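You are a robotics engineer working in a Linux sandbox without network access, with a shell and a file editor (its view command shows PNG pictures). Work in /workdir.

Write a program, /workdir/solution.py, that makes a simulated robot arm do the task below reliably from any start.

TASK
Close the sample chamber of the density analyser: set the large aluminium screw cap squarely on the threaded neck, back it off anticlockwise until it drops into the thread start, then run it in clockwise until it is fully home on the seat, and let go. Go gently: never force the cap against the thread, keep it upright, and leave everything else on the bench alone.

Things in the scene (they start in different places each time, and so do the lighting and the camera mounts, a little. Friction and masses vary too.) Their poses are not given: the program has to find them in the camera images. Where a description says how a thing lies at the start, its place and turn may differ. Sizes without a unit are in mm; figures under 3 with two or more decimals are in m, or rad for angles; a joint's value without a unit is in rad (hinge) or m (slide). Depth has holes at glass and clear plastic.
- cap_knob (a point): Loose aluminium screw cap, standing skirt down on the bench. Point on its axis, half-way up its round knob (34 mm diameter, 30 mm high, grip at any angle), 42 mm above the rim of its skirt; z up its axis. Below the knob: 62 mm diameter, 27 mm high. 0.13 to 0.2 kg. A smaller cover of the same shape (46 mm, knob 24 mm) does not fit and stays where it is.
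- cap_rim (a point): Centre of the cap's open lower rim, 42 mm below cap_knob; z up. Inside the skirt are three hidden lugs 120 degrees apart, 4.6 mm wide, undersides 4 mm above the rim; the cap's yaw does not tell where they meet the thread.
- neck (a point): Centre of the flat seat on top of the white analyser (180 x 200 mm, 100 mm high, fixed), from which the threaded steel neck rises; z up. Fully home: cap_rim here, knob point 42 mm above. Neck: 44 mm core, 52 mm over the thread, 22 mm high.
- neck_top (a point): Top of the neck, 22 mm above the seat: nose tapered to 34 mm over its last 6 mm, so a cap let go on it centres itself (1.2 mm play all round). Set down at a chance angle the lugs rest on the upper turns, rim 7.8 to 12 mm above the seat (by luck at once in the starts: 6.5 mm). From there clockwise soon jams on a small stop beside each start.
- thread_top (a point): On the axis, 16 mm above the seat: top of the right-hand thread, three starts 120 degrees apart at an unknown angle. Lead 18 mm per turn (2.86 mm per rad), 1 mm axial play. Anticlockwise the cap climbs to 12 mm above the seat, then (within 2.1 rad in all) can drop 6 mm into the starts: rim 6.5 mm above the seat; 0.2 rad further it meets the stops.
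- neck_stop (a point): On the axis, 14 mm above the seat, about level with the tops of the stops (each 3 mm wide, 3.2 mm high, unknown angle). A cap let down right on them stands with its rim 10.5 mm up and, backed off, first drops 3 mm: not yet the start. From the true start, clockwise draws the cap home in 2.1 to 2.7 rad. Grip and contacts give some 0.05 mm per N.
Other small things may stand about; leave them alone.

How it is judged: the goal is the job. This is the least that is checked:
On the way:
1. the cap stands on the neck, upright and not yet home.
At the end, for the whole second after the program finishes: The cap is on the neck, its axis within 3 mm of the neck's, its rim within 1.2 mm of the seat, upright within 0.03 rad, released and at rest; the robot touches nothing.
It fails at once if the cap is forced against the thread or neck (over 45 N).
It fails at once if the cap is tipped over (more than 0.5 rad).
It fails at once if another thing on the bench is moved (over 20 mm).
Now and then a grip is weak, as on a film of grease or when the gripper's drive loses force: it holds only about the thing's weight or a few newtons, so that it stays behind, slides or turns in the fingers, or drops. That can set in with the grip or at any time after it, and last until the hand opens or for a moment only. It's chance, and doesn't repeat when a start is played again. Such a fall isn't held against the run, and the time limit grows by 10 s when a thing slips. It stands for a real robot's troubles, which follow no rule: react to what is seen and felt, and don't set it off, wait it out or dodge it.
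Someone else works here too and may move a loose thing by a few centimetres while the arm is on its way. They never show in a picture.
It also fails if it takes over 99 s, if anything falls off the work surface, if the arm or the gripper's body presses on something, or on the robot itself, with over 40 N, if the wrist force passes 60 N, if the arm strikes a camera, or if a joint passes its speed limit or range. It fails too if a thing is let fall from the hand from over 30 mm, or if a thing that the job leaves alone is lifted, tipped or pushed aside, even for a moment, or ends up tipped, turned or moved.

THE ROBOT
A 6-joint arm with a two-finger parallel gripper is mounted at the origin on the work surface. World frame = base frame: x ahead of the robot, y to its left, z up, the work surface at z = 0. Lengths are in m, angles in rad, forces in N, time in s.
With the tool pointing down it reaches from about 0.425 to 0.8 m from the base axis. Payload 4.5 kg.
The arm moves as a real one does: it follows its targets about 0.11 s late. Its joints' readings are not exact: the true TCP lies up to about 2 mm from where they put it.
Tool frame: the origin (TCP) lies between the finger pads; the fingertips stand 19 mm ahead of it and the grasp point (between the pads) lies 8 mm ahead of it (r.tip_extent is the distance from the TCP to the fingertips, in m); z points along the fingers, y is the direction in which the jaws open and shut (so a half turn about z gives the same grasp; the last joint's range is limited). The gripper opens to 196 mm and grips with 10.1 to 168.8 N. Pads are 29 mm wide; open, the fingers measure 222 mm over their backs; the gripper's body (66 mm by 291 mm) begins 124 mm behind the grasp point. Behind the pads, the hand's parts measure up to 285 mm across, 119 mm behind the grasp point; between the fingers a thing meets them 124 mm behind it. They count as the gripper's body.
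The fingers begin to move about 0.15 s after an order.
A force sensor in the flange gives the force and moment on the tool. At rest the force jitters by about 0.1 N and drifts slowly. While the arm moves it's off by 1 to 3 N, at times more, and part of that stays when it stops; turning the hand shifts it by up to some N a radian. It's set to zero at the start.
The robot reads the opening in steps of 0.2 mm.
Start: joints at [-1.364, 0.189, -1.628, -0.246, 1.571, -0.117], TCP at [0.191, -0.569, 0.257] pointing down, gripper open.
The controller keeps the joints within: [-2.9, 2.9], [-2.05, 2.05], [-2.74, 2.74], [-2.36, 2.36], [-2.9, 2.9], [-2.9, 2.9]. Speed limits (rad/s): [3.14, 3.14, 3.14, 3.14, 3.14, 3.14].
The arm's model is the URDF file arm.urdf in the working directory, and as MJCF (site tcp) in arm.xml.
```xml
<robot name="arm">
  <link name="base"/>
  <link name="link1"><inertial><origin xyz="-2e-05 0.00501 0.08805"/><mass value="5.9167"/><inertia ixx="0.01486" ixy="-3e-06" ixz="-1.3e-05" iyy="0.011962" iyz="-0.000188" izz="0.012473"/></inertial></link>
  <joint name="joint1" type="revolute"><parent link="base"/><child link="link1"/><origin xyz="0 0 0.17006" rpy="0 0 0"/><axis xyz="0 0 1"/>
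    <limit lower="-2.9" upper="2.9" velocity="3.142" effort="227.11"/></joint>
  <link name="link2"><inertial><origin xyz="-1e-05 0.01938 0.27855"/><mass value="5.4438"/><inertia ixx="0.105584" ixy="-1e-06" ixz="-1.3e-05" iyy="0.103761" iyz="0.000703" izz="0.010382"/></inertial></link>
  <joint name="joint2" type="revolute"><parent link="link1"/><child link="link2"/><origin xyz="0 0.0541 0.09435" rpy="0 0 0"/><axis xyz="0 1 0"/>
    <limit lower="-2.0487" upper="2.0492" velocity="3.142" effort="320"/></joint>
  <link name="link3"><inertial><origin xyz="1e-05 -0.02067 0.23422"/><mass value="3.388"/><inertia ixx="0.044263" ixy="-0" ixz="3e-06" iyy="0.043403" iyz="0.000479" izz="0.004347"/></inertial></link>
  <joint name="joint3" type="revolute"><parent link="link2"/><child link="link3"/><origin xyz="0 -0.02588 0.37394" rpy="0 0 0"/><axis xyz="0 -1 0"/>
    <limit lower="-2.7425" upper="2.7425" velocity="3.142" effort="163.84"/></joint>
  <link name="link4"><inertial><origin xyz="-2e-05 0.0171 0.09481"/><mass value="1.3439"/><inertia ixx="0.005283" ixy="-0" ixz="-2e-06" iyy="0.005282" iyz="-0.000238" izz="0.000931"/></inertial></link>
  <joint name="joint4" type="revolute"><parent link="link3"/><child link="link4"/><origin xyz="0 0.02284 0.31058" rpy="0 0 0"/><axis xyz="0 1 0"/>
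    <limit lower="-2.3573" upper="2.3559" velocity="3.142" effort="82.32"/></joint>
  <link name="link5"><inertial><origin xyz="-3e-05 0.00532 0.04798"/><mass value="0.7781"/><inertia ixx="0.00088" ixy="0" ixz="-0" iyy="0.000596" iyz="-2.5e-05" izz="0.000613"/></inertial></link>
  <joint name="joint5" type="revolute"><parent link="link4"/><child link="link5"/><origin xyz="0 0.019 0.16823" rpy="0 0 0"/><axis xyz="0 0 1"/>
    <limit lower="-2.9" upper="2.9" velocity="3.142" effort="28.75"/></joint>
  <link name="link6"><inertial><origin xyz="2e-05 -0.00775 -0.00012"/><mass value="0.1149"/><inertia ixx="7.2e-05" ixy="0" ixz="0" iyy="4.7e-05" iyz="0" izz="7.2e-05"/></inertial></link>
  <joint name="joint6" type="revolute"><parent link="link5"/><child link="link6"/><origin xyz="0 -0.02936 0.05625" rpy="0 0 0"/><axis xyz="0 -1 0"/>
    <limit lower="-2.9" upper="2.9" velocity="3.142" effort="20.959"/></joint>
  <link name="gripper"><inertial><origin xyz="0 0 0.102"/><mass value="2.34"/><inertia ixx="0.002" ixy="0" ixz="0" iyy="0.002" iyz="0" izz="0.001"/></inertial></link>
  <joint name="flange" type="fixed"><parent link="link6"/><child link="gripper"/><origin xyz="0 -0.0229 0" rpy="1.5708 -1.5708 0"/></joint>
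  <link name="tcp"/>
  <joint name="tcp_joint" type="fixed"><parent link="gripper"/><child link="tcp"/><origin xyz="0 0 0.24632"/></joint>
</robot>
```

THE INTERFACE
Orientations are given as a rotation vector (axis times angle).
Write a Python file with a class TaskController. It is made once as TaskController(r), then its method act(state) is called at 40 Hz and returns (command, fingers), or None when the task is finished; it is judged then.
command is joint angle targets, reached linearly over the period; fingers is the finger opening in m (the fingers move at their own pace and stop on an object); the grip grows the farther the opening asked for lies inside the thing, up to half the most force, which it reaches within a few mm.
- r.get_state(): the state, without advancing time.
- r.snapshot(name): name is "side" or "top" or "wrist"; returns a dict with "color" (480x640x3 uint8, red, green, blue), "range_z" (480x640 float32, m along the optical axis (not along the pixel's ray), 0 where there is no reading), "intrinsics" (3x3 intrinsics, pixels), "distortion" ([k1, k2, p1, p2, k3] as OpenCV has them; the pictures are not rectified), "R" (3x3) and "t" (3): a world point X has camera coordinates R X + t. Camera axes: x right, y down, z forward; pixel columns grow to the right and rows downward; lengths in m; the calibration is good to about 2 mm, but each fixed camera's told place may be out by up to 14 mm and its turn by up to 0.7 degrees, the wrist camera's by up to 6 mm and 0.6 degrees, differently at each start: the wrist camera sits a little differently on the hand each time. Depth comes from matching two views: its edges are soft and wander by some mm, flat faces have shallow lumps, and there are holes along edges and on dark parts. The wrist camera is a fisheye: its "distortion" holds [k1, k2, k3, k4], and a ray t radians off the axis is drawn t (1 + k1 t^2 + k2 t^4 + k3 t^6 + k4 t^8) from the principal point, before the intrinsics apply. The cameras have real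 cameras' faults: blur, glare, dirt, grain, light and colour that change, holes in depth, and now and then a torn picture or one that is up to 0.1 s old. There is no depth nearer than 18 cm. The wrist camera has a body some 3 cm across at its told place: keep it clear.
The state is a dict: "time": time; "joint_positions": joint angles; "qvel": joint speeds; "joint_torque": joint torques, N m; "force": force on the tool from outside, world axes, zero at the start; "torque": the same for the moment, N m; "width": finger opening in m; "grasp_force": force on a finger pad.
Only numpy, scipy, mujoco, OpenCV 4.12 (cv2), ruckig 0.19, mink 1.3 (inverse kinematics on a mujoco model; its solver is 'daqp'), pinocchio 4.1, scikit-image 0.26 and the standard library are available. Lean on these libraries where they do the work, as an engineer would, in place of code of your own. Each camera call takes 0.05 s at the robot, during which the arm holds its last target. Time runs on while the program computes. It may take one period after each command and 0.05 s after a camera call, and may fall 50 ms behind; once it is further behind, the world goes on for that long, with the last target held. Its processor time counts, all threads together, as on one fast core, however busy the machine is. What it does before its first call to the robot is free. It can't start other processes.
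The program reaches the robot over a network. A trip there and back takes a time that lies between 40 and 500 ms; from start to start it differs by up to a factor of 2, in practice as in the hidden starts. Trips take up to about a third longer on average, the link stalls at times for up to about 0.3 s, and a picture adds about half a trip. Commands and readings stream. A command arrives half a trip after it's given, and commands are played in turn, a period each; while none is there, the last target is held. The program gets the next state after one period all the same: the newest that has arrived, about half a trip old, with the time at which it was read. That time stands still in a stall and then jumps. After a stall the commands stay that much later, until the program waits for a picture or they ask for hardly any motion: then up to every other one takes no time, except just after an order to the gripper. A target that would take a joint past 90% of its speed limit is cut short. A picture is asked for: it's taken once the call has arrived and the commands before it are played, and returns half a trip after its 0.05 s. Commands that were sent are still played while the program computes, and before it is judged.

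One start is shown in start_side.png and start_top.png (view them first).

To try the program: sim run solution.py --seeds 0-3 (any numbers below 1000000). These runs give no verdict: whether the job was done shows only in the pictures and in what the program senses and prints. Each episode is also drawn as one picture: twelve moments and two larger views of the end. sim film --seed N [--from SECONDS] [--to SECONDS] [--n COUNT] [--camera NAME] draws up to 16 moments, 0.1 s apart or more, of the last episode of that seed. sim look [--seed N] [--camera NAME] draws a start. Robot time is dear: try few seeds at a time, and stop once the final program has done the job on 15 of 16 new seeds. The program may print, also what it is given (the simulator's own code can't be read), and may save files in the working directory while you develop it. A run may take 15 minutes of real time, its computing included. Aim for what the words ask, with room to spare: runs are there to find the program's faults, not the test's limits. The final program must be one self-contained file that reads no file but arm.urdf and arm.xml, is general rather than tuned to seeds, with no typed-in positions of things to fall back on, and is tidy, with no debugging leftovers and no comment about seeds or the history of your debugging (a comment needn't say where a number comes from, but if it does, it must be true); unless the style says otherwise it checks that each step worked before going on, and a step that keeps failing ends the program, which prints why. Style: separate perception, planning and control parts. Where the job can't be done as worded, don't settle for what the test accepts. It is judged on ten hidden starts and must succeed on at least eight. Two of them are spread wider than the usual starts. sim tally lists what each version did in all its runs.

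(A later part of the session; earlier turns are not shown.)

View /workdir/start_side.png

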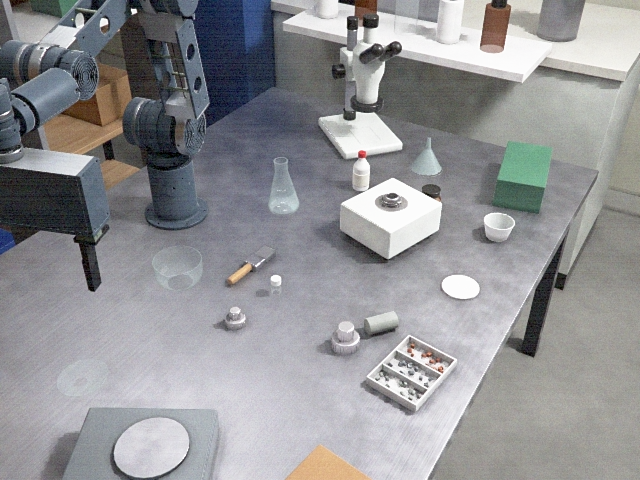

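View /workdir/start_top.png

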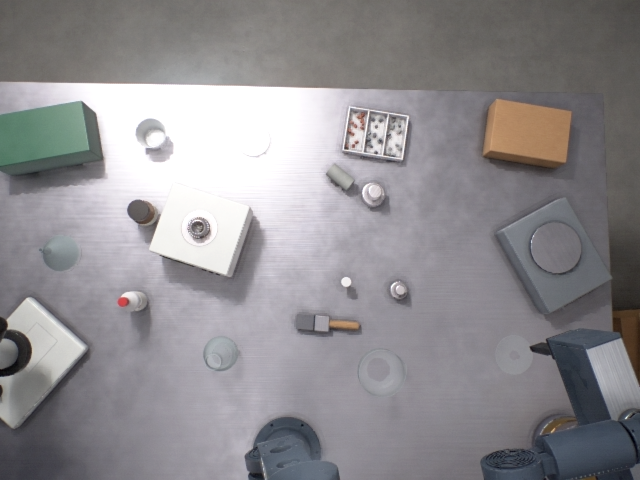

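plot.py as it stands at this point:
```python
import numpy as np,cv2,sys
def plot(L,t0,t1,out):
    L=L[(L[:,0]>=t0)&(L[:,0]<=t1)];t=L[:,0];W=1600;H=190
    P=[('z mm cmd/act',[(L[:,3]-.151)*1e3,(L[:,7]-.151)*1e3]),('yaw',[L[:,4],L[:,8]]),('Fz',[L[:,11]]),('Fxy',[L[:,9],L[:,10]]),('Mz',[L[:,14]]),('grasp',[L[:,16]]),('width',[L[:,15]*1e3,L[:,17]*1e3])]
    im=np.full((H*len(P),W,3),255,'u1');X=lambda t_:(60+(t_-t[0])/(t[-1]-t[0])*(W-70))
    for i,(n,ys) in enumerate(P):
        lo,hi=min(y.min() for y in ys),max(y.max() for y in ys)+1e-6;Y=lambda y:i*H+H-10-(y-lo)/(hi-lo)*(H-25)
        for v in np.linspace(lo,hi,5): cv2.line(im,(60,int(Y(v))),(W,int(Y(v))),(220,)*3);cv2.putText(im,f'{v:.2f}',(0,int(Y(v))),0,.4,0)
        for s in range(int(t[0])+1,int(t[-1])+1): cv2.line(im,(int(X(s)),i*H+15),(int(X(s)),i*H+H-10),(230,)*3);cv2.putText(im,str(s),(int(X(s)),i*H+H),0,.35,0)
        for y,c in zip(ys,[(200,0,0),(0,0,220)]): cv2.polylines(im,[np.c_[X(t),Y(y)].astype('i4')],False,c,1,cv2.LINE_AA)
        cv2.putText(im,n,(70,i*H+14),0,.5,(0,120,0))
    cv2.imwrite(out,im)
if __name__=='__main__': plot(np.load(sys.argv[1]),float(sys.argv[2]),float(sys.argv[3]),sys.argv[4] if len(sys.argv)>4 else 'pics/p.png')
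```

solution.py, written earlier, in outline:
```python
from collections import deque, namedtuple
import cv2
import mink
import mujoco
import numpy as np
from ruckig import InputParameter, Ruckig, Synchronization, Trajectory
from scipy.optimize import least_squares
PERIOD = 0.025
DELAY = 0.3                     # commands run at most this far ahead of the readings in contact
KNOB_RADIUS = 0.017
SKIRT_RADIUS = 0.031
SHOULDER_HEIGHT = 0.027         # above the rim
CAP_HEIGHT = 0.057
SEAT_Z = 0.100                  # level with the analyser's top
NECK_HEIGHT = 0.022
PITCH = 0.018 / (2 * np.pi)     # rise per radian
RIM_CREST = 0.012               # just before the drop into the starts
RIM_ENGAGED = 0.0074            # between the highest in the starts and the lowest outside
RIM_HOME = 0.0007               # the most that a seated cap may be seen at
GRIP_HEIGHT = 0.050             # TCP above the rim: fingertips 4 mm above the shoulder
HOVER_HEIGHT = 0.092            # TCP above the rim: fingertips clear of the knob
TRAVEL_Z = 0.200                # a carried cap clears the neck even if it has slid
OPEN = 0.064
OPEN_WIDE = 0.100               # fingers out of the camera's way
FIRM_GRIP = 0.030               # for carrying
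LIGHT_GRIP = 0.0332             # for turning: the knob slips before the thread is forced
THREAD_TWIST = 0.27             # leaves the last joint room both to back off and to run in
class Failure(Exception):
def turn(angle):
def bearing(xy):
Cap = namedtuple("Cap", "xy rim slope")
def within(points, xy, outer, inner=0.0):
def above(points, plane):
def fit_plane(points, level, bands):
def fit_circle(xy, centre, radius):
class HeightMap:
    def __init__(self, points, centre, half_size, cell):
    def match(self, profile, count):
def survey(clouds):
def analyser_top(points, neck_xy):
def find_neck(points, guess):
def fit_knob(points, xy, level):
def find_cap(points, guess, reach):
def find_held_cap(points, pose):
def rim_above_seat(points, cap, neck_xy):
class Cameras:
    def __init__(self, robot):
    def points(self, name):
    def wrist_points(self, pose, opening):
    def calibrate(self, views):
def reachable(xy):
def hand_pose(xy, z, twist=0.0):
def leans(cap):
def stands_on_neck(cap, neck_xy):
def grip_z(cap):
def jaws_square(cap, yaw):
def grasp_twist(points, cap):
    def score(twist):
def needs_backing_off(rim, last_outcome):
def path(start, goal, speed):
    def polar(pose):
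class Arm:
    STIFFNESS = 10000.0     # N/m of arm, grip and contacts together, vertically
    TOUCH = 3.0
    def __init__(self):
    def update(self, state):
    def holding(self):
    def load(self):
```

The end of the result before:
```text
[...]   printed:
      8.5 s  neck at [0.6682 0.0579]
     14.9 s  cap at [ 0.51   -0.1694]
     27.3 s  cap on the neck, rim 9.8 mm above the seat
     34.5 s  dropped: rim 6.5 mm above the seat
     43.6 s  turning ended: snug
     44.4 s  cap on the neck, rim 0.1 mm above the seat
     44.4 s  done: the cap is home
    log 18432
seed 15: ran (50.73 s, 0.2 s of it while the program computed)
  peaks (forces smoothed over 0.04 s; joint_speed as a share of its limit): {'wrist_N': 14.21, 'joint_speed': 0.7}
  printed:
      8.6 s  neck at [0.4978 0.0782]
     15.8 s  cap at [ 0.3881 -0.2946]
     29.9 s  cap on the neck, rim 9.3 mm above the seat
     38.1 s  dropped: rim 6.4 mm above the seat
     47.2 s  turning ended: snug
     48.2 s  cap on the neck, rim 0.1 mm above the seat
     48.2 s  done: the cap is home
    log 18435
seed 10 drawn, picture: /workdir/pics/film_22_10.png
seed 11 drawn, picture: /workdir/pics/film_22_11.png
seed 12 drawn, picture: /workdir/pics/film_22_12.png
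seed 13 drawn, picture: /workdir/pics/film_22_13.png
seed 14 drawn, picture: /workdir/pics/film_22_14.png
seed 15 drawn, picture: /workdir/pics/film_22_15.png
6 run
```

```bash
cd /workdir; python3 plot.py data/e_15192.npy 19 49 pics/p1.png; cat > stat.py.txt <<'E'
E
rm stat.py.txt; cat > summ.py <<'E'
import numpy as np,sys
for f in sys.argv[1:]:
    L=np.load(f'data/e_{f}.npy');t=L[:,0]
    light=np.isclose(L[:,17],.0332);e=np.where(light)[0][-1];tail=L[e-20:e+30]
    free=L[e+30,14];g=L[:,16];weak=(g>1)&np.where(light,g<15,(g<70)&np.isclose(L[:,17],.03))
    print(f,'snug peak Nm %.2f'%(tail[:,14].max()-free),'Fz at snug %.1f'%(L[e,11]-L[e+30,11]),'Fz range %.1f %.1f'%(L[:,11].min(),L[:,11].max()),'weak samples',weak.sum(),'spring mm %.1f'%(1e3*abs(L[e:e+35,7]-L[e,3]).max()),'turn in %.2f'%(L[light,8].max()-L[e,8]))
E
python3 summ.py 15190 15192 15193 15195 18432 18435
```

View /workdir/pics/p1.png

```text
15190 snug peak Nm 0.29 Fz at snug 5.8 Fz range -4.0 9.5 weak samples 3 spring mm 0.5 turn in 2.62
15192 snug peak Nm 0.32 Fz at snug 4.5 Fz range -3.8 12.5 weak samples 3 spring mm 0.5 turn in 2.62
15193 snug peak Nm 0.36 Fz at snug 6.4 Fz range -4.4 11.5 weak samples 3 spring mm 0.7 turn in 2.65
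15195 snug peak Nm 0.34 Fz at snug 5.9 Fz range -3.3 10.6 weak samples 3 spring mm 0.7 turn in 2.63
18432 snug peak Nm 0.31 Fz at snug 7.1 Fz range -4.1 8.8 weak samples 3 spring mm 0.8 turn in 2.62
18435 snug peak Nm 0.35 Fz at snug 4.4 Fz range -3.7 13.3 weak samples 3 spring mm 0.5 turn in 2.62
```

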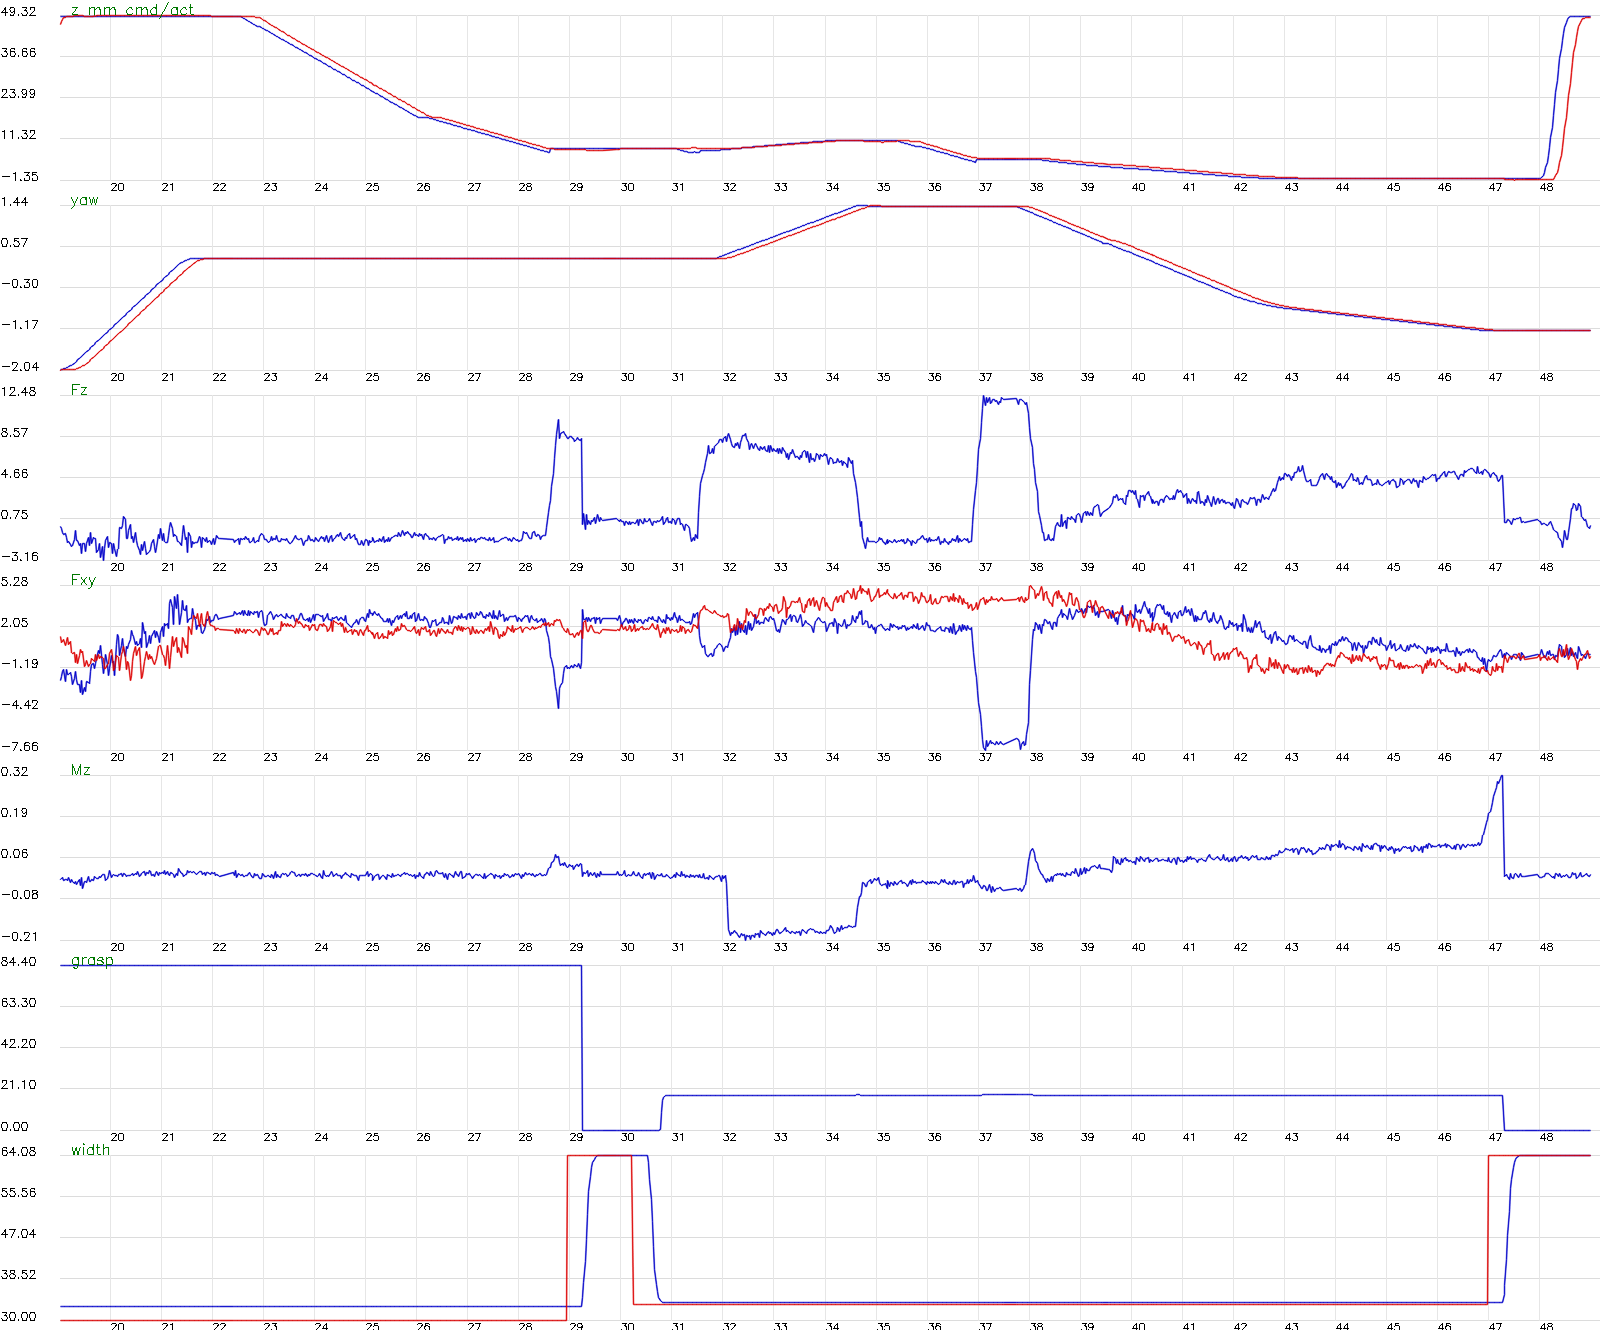

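```bash
cd /workdir; cat solution.py devtail.py > dev_a.py; cat >> dev_a.py <<'E'
_run=Thread.run_in
def run_in(self,n=[0]):
    n[0]+=1;a=self.arm
    if n[0]==1:
        yield from a.move_z(self.seated_z+.0135,.02);yield from a.move(a.pose+[0,0,0,.2]);yield from a.press(.008);return 'TEST on stop'
    if n[0]==2: return 'TEST in start'
    return (yield from _run(self))
Thread.run_in=run_in
_n=needs_backing_off
def needs_backing_off(rim,o): return o=='TEST in start' or _n(rim,o)
E
cat solution.py devtail.py > dev_b.py; cat >> dev_b.py <<'E'
_adv=Thread.advance
def advance(self,rate,p,f,n=[0,0]):
    k=int(rate<0);n[k]+=1
    if n[k]==(12,50)[k]: self.arm.opening=.03385;print('TEST weak')
    yield from _adv(self,rate,p,f)
Thread.advance=advance
E
cat solution.py devtail.py > dev_c.py; cat >> dev_c.py <<'E'
_step=Arm.step
def step(self,pose,n=[0,0,0,0]):
    w=self.opening
    if w==FIRM_GRIP:
        if n[0]==0 and self.holding: n[0]=1;print('TEST stays behind')
        if n[0]==1 and pose[2]>.051: w=.0342
        if n[0]==2 and pose[2]>.19 and n[1]<12: n[1]+=1;w=.036
        if n[1]>=12 and pose[2]<.185 and self.pose[2]>pose[2] and n[2]<10: n[2]+=1;w=.036
    elif n[0]==1: n[0]=2
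    for q,_ in _step(self,pose): yield q,w
Arm.step=step
E
cat solution.py devtail.py > dev_d.py; cat >> dev_d.py <<'E'
_act=TaskController.act
def act(s,st,n=[0]):
    o=_act(s,st)
    if o and o[1]==FIRM_GRIP and n[0]<12 and np.linalg.norm(s.arm.pose[:2]-s.job.neck)<.068: n[0]+=1;return o[0],.036
    return o
TaskController.act=act
E
sim run dev_a.py --seeds 16 & sim run dev_b.py --seeds 17 > b.txt & sim run dev_c.py --seeds 18 > c.txt & sim run dev_d.py --seeds 19 >d.txt; wait; cat b.txt c.txt d.txt
```

```text
seed 16: ran (79.92 s, 0.42 s of it while the program computed)
  peaks (forces smoothed over 0.04 s; joint_speed as a share of its limit): {'wrist_N': 11.12, 'joint_speed': 0.7}; upsets: ['cap was moved 20 mm at 2.2 s']
  printed:
      8.8 s  neck at [0.6562 0.1326]
     15.8 s  cap at [ 0.4853 -0.2016]
     29.2 s  cap on the neck, rim 9.9 mm above the seat
     36.6 s  dropped: rim 6.4 mm above the seat
     39.6 s  turning ended: TEST on stop
     44.2 s  cap at [0.6522 0.1349]
     53.6 s  cap on the neck, rim 11.0 mm above the seat
     60.6 s  dropped: rim 6.4 mm above the seat
     60.6 s  turning ended: TEST in start
     61.5 s  cap on the neck, rim 6.5 mm above the seat
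     66.8 s  dropped: rim 6.7 mm above the seat
     76.4 s  turning ended: snug
     77.4 s  cap on the neck, rim 0.1 mm above the seat
     77.4 s  done: the cap is home
    log 23779
seed 16 drawn, picture: /workdir/pics/film_24_16.png
1 run
seed 17: ran (53.95 s, 0.19 s of it while the program computed)
  peaks (forces smoothed over 0.04 s; joint_speed as a share of its limit): {'wrist_N': 7.45, 'joint_speed': 0.7}
  printed:
      8.2 s  neck at [0.6056 0.1099]
     15.2 s  cap at [ 0.583  -0.3026]
     28.0 s  cap on the neck, rim 11.9 mm above the seat
    TEST weak
     33.2 s  dropped: rim 6.5 mm above the seat
    TEST weak
     46.3 s  turning ended: slipped
     47.2 s  cap on the neck, rim -0.0 mm above the seat
     50.6 s  turning ended: snug
     51.5 s  cap on the neck, rim -0.0 mm above the seat
     51.5 s  done: the cap is home
    log 23776
seed 17 drawn, picture: /workdir/pics/film_23_17.png
1 run
seed 18: ran (59.73 s, 0.31 s of it while the program computed)
  peaks (forces smoothed over 0.04 s; joint_speed as a share of its limit): {'wrist_N': 12.53, 'joint_speed': 0.7}; upsets: ['cap was moved 35 mm at 11.0 s']
  printed:
      9.0 s  neck at [0.4909 0.1681]
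     15.8 s  cap at [ 0.5708 -0.3195]
    TEST stays behind
     17.7 s  the grip is weak: putting the cap back
     19.7 s  cap at [ 0.5704 -0.3205]
     23.8 s  the cap slipped out of the fingers
     29.1 s  cap at [ 0.5732 -0.3192]
     40.8 s  cap on the neck, rim 11.1 mm above the seat
     47.3 s  dropped: rim 6.6 mm above the seat
     56.3 s  turning ended: snug
     57.2 s  cap on the neck, rim 0.2 mm above the seat
     57.2 s  done: the cap is home
    log 23783
seed 18 drawn, picture: /workdir/pics/film_25_18.png
1 run
seed 19: ran (86.74 s, 3.49 s of it while the program computed)
  peaks (forces smoothed over 0.04 s; joint_speed as a share of its limit): {'wrist_N': 4.91, 'joint_speed': 0.7}
  printed:
      8.7 s  neck at [0.5386 0.2061]
     16.2 s  cap at [ 0.3472 -0.3439]
     24.0 s  the cap slipped out of the fingers
     85.0 s  giving up: cannot get the fingers around the knob
    log 23782
seed 19 drawn, picture: /workdir/pics/film_26_19.png
1 run
```

View /workdir/pics/film_26_19.png

```bash
cd /workdir; cat > v5.py <<'E'
from solution import *
import pickle,sys
np.set_printoptions(precision=3,suppress=True)
neck,S=pickle.load(open(f'data/s_{sys.argv[1]}.pkl','rb'));t0,t1=map(float,sys.argv[2:4]);ims=[]
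for t,pose,w,P in S:
    if t0<t<t1:
        P=P.astype(float);c=find_cap(P,pose[:2],.15);print(round(t,1),pose[:3]-np.r_[neck,0],round(pose[3],2),c and ((c.xy-neck)*1e3,round(c.rim*1e3,1),c.slope),[(round(m*1e3,1),(xy-neck).round(3)) for m,xy,o in HeightMap(P,pose[:2],.091,.002).match([(0,.013,.057),(.021,.027,.027)],2)])
        h=HeightMap(P,neck,.08,.0012).height;im=cv2.applyColorMap(np.clip((np.nan_to_num(h)-.09)/.09*255,0,255).astype('u1'),cv2.COLORMAP_TURBO);im[np.isnan(h)]=0;ims.append(cv2.resize(im,(300,300),interpolation=0))
ims=ims[:10];ims+=[ims[0]*0]*(10-len(ims));cv2.imwrite(sys.argv[4],np.vstack([np.hstack(ims[:5]),np.hstack(ims[5:])]))
E
python3 v5.py 23782 23 45 pics/p1.png; python3 v5.py 23779 36 55 pics/p2.png; python3 plot.py data/e_23779.npy 36 68 pics/p3.png; sim film --seed 16 --from 38 --to 47 --n 12 --camera wrist
```

View /workdir/pics/p1.png

View /workdir/pics/p3.png

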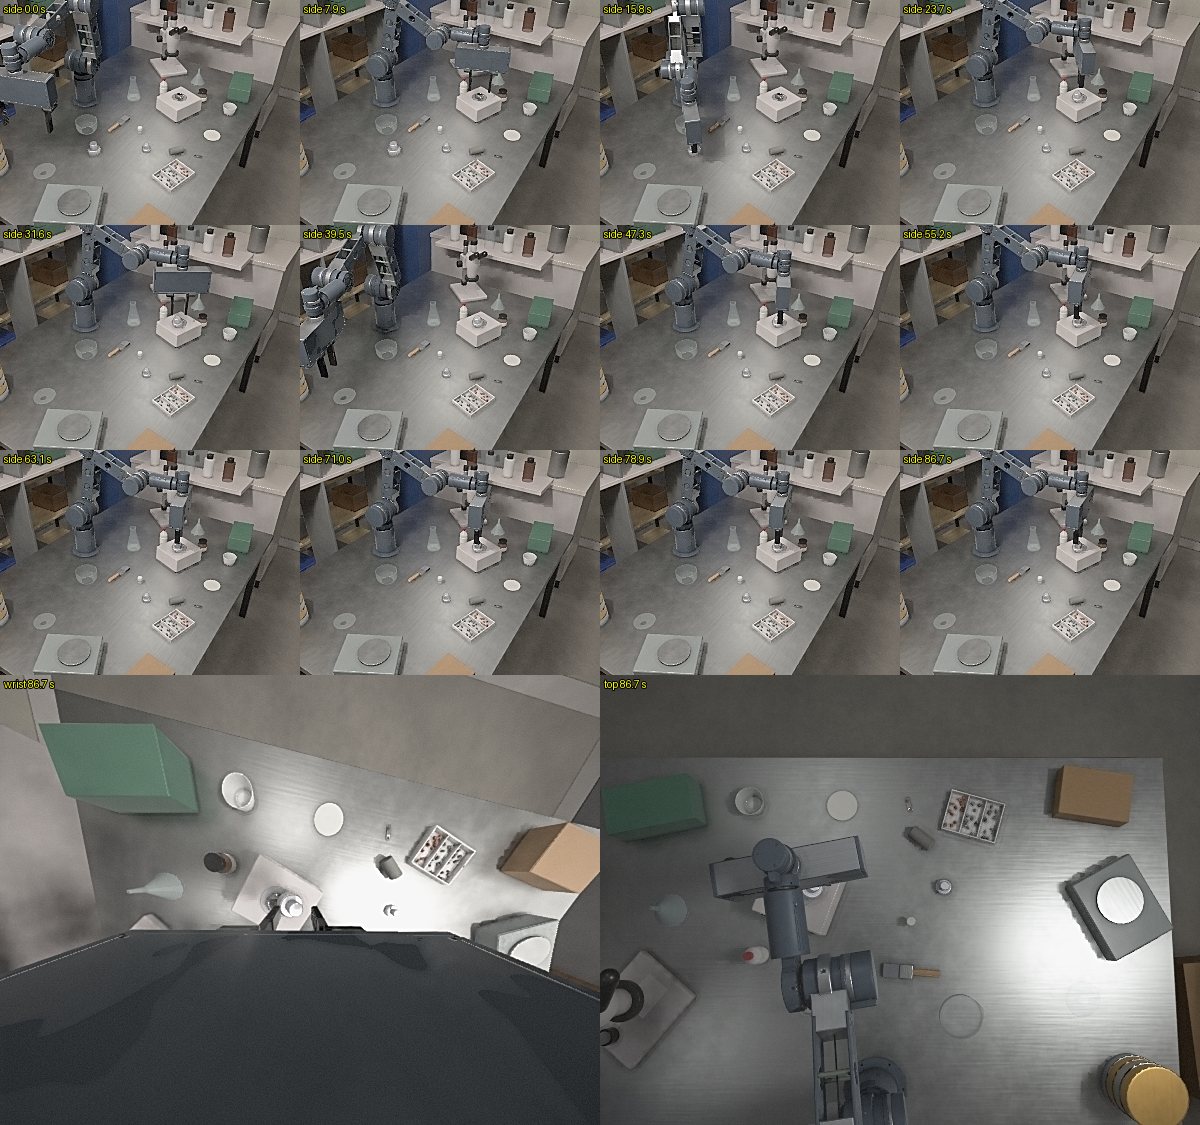

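```text
23.4 [ 0.  -0.   0.2] 0.64 None [(8.1, array([ 0.004, -0.05 ])), (12.7, array([-0.012, -0.02 ]))]
23.4 [ 0.  -0.   0.2] 0.64 None [(8.2, array([ 0.006, -0.05 ])), (11.9, array([-0.012, -0.022]))]
23.4 [ 0.  -0.   0.2] 0.64 None [(8.2, array([ 0.006, -0.05 ])), (12.0, array([-0.012, -0.022]))]
25.6 [ 0.011 -0.06   0.2  ] 0.26 None [(8.1, array([ 0.005, -0.046])), (14.5, array([-0.061, -0.062]))]
25.6 [ 0.011 -0.06   0.2  ] 0.26 None [(8.3, array([ 0.005, -0.046])), (14.5, array([ 0.023, -0.098]))]
25.6 [ 0.011 -0.06   0.2  ] 0.26 None [(8.0, array([ 0.005, -0.046])), (14.2, array([-0.025, -0.002]))]
28.5 [ 0.175 -0.32   0.2  ] 1.41 None [(11.1, array([ 0.175, -0.318])), (11.2, array([ 0.195, -0.408]))]
28.5 [ 0.175 -0.32   0.2  ] 1.41 None [(10.4, array([ 0.197, -0.404])), (10.7, array([ 0.175, -0.318]))]
31.5 [ 0.012 -0.049  0.204] -0.96 None [(7.2, array([ 0.006, -0.043])), (13.9, array([0.026, 0.019]))]
31.5 [ 0.012 -0.049  0.204] -0.96 None [(7.6, array([ 0.006, -0.043])), (14.4, array([0.054, 0.005]))]
31.5 [ 0.012 -0.049  0.204] -0.96 None [(7.6, array([ 0.006, -0.043])), (14.4, array([-0.008,  0.017]))]
33.6 [ 0.012 -0.048  0.2  ] 0.28 None [(7.1, array([ 0.004, -0.046])), (13.2, array([-0.006,  0.018]))]
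33.6 [ 0.012 -0.048  0.2  ] 0.28 None [(7.6, array([ 0.004, -0.046])), (13.0, array([-0.008,  0.018]))]
33.6 [ 0.012 -0.048  0.2  ] 0.28 None [(8.2, array([ 0.006, -0.044])), (13.9, array([-0.014,  0.016]))]
38.1 [-0.464 -0.864  0.2  ] 0.11 None [(14.5, array([-0.494, -0.904])), (14.6, array([-0.478, -0.936]))]
38.1 [-0.464 -0.864  0.2  ] 0.11 None [(14.3, array([-0.52 , -0.784])), (14.3, array([-0.5  , -0.912]))]
38.1 [-0.464 -0.864  0.2  ] 0.11 None [(14.2, array([-0.488, -0.934])), (14.4, array([-0.494, -0.908]))]
41.9 [ 0.012 -0.049  0.2  ] 1.85 (array([ 10.218, -54.355]), np.float64(108.4), array([-0.054,  0.353])) [(5.4, array([ 0.008, -0.051])), (14.4, array([-0.008,  0.017]))]
43.9 [ 0.01  -0.055  0.2  ] 0.18 None [(8.5, array([ 0.002, -0.047])), (14.0, array([-0.008,  0.015]))]
43.9 [ 0.01  -0.055  0.2  ] 0.18 None [(7.9, array([ 0.002, -0.047])), (13.2, array([-0.02 ,  0.007]))]
43.9 [ 0.01  -0.055  0.2  ] 0.18 None [(8.0, array([ 0.004, -0.047])), (13.9, array([-0.004,  0.017]))]
36.4 [0.    0.    0.156] 1.37 None [(7.8, array([-0.004,  0.002])), (14.0, array([-0.056, -0.022]))]
40.3 [-0.     0.     0.159] 1.57 (array([-3.632,  2.263]), np.float64(108.9), array([ 0.08 , -0.039])) [(4.1, array([-0.002,  0.   ])), (13.9, array([ 0.064, -0.03 ]))]
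42.5 [-0.004  0.002  0.201] 1.13 (array([-3.811,  3.081]), np.float64(109.1), array([ 0.071, -0.045])) [(4.7, array([-0.002,  0.002])), (14.2, array([ 0.056, -0.08 ]))]
43.9 [-0.004  0.003  0.162] 1.13 (array([-3.999,  2.326]), np.float64(108.9), array([ 0.081, -0.044])) [(4.0, array([-0.006,  0.001])), (14.1, array([ 0.058, -0.069]))]
45.8 [-0.004  0.002  0.177] 1.13 (array([-4.253,  1.775]), np.float64(124.4), array([ 0.08 , -0.029])) [(2.6, array([-0.006,  0.   ])), (13.7, array([-0.068, -0.01 ]))]
48.0 [-0.   0.   0.2] 0.47 (array([-0.295,  0.133]), np.float64(147.6), array([ 0.043, -0.075])) [(3.0, array([-0.004, -0.002])), (14.3, array([-0.022, -0.064]))]
53.3 [-0.     0.     0.169] 0.47 (array([ 0.624, -0.883]), np.float64(111.0), array([ 0.004, -0.002])) [(2.1, array([-0.002, -0.002])), (13.7, array([-0.062,  0.052]))]
picture: /workdir/pics/part_2_16.png
```

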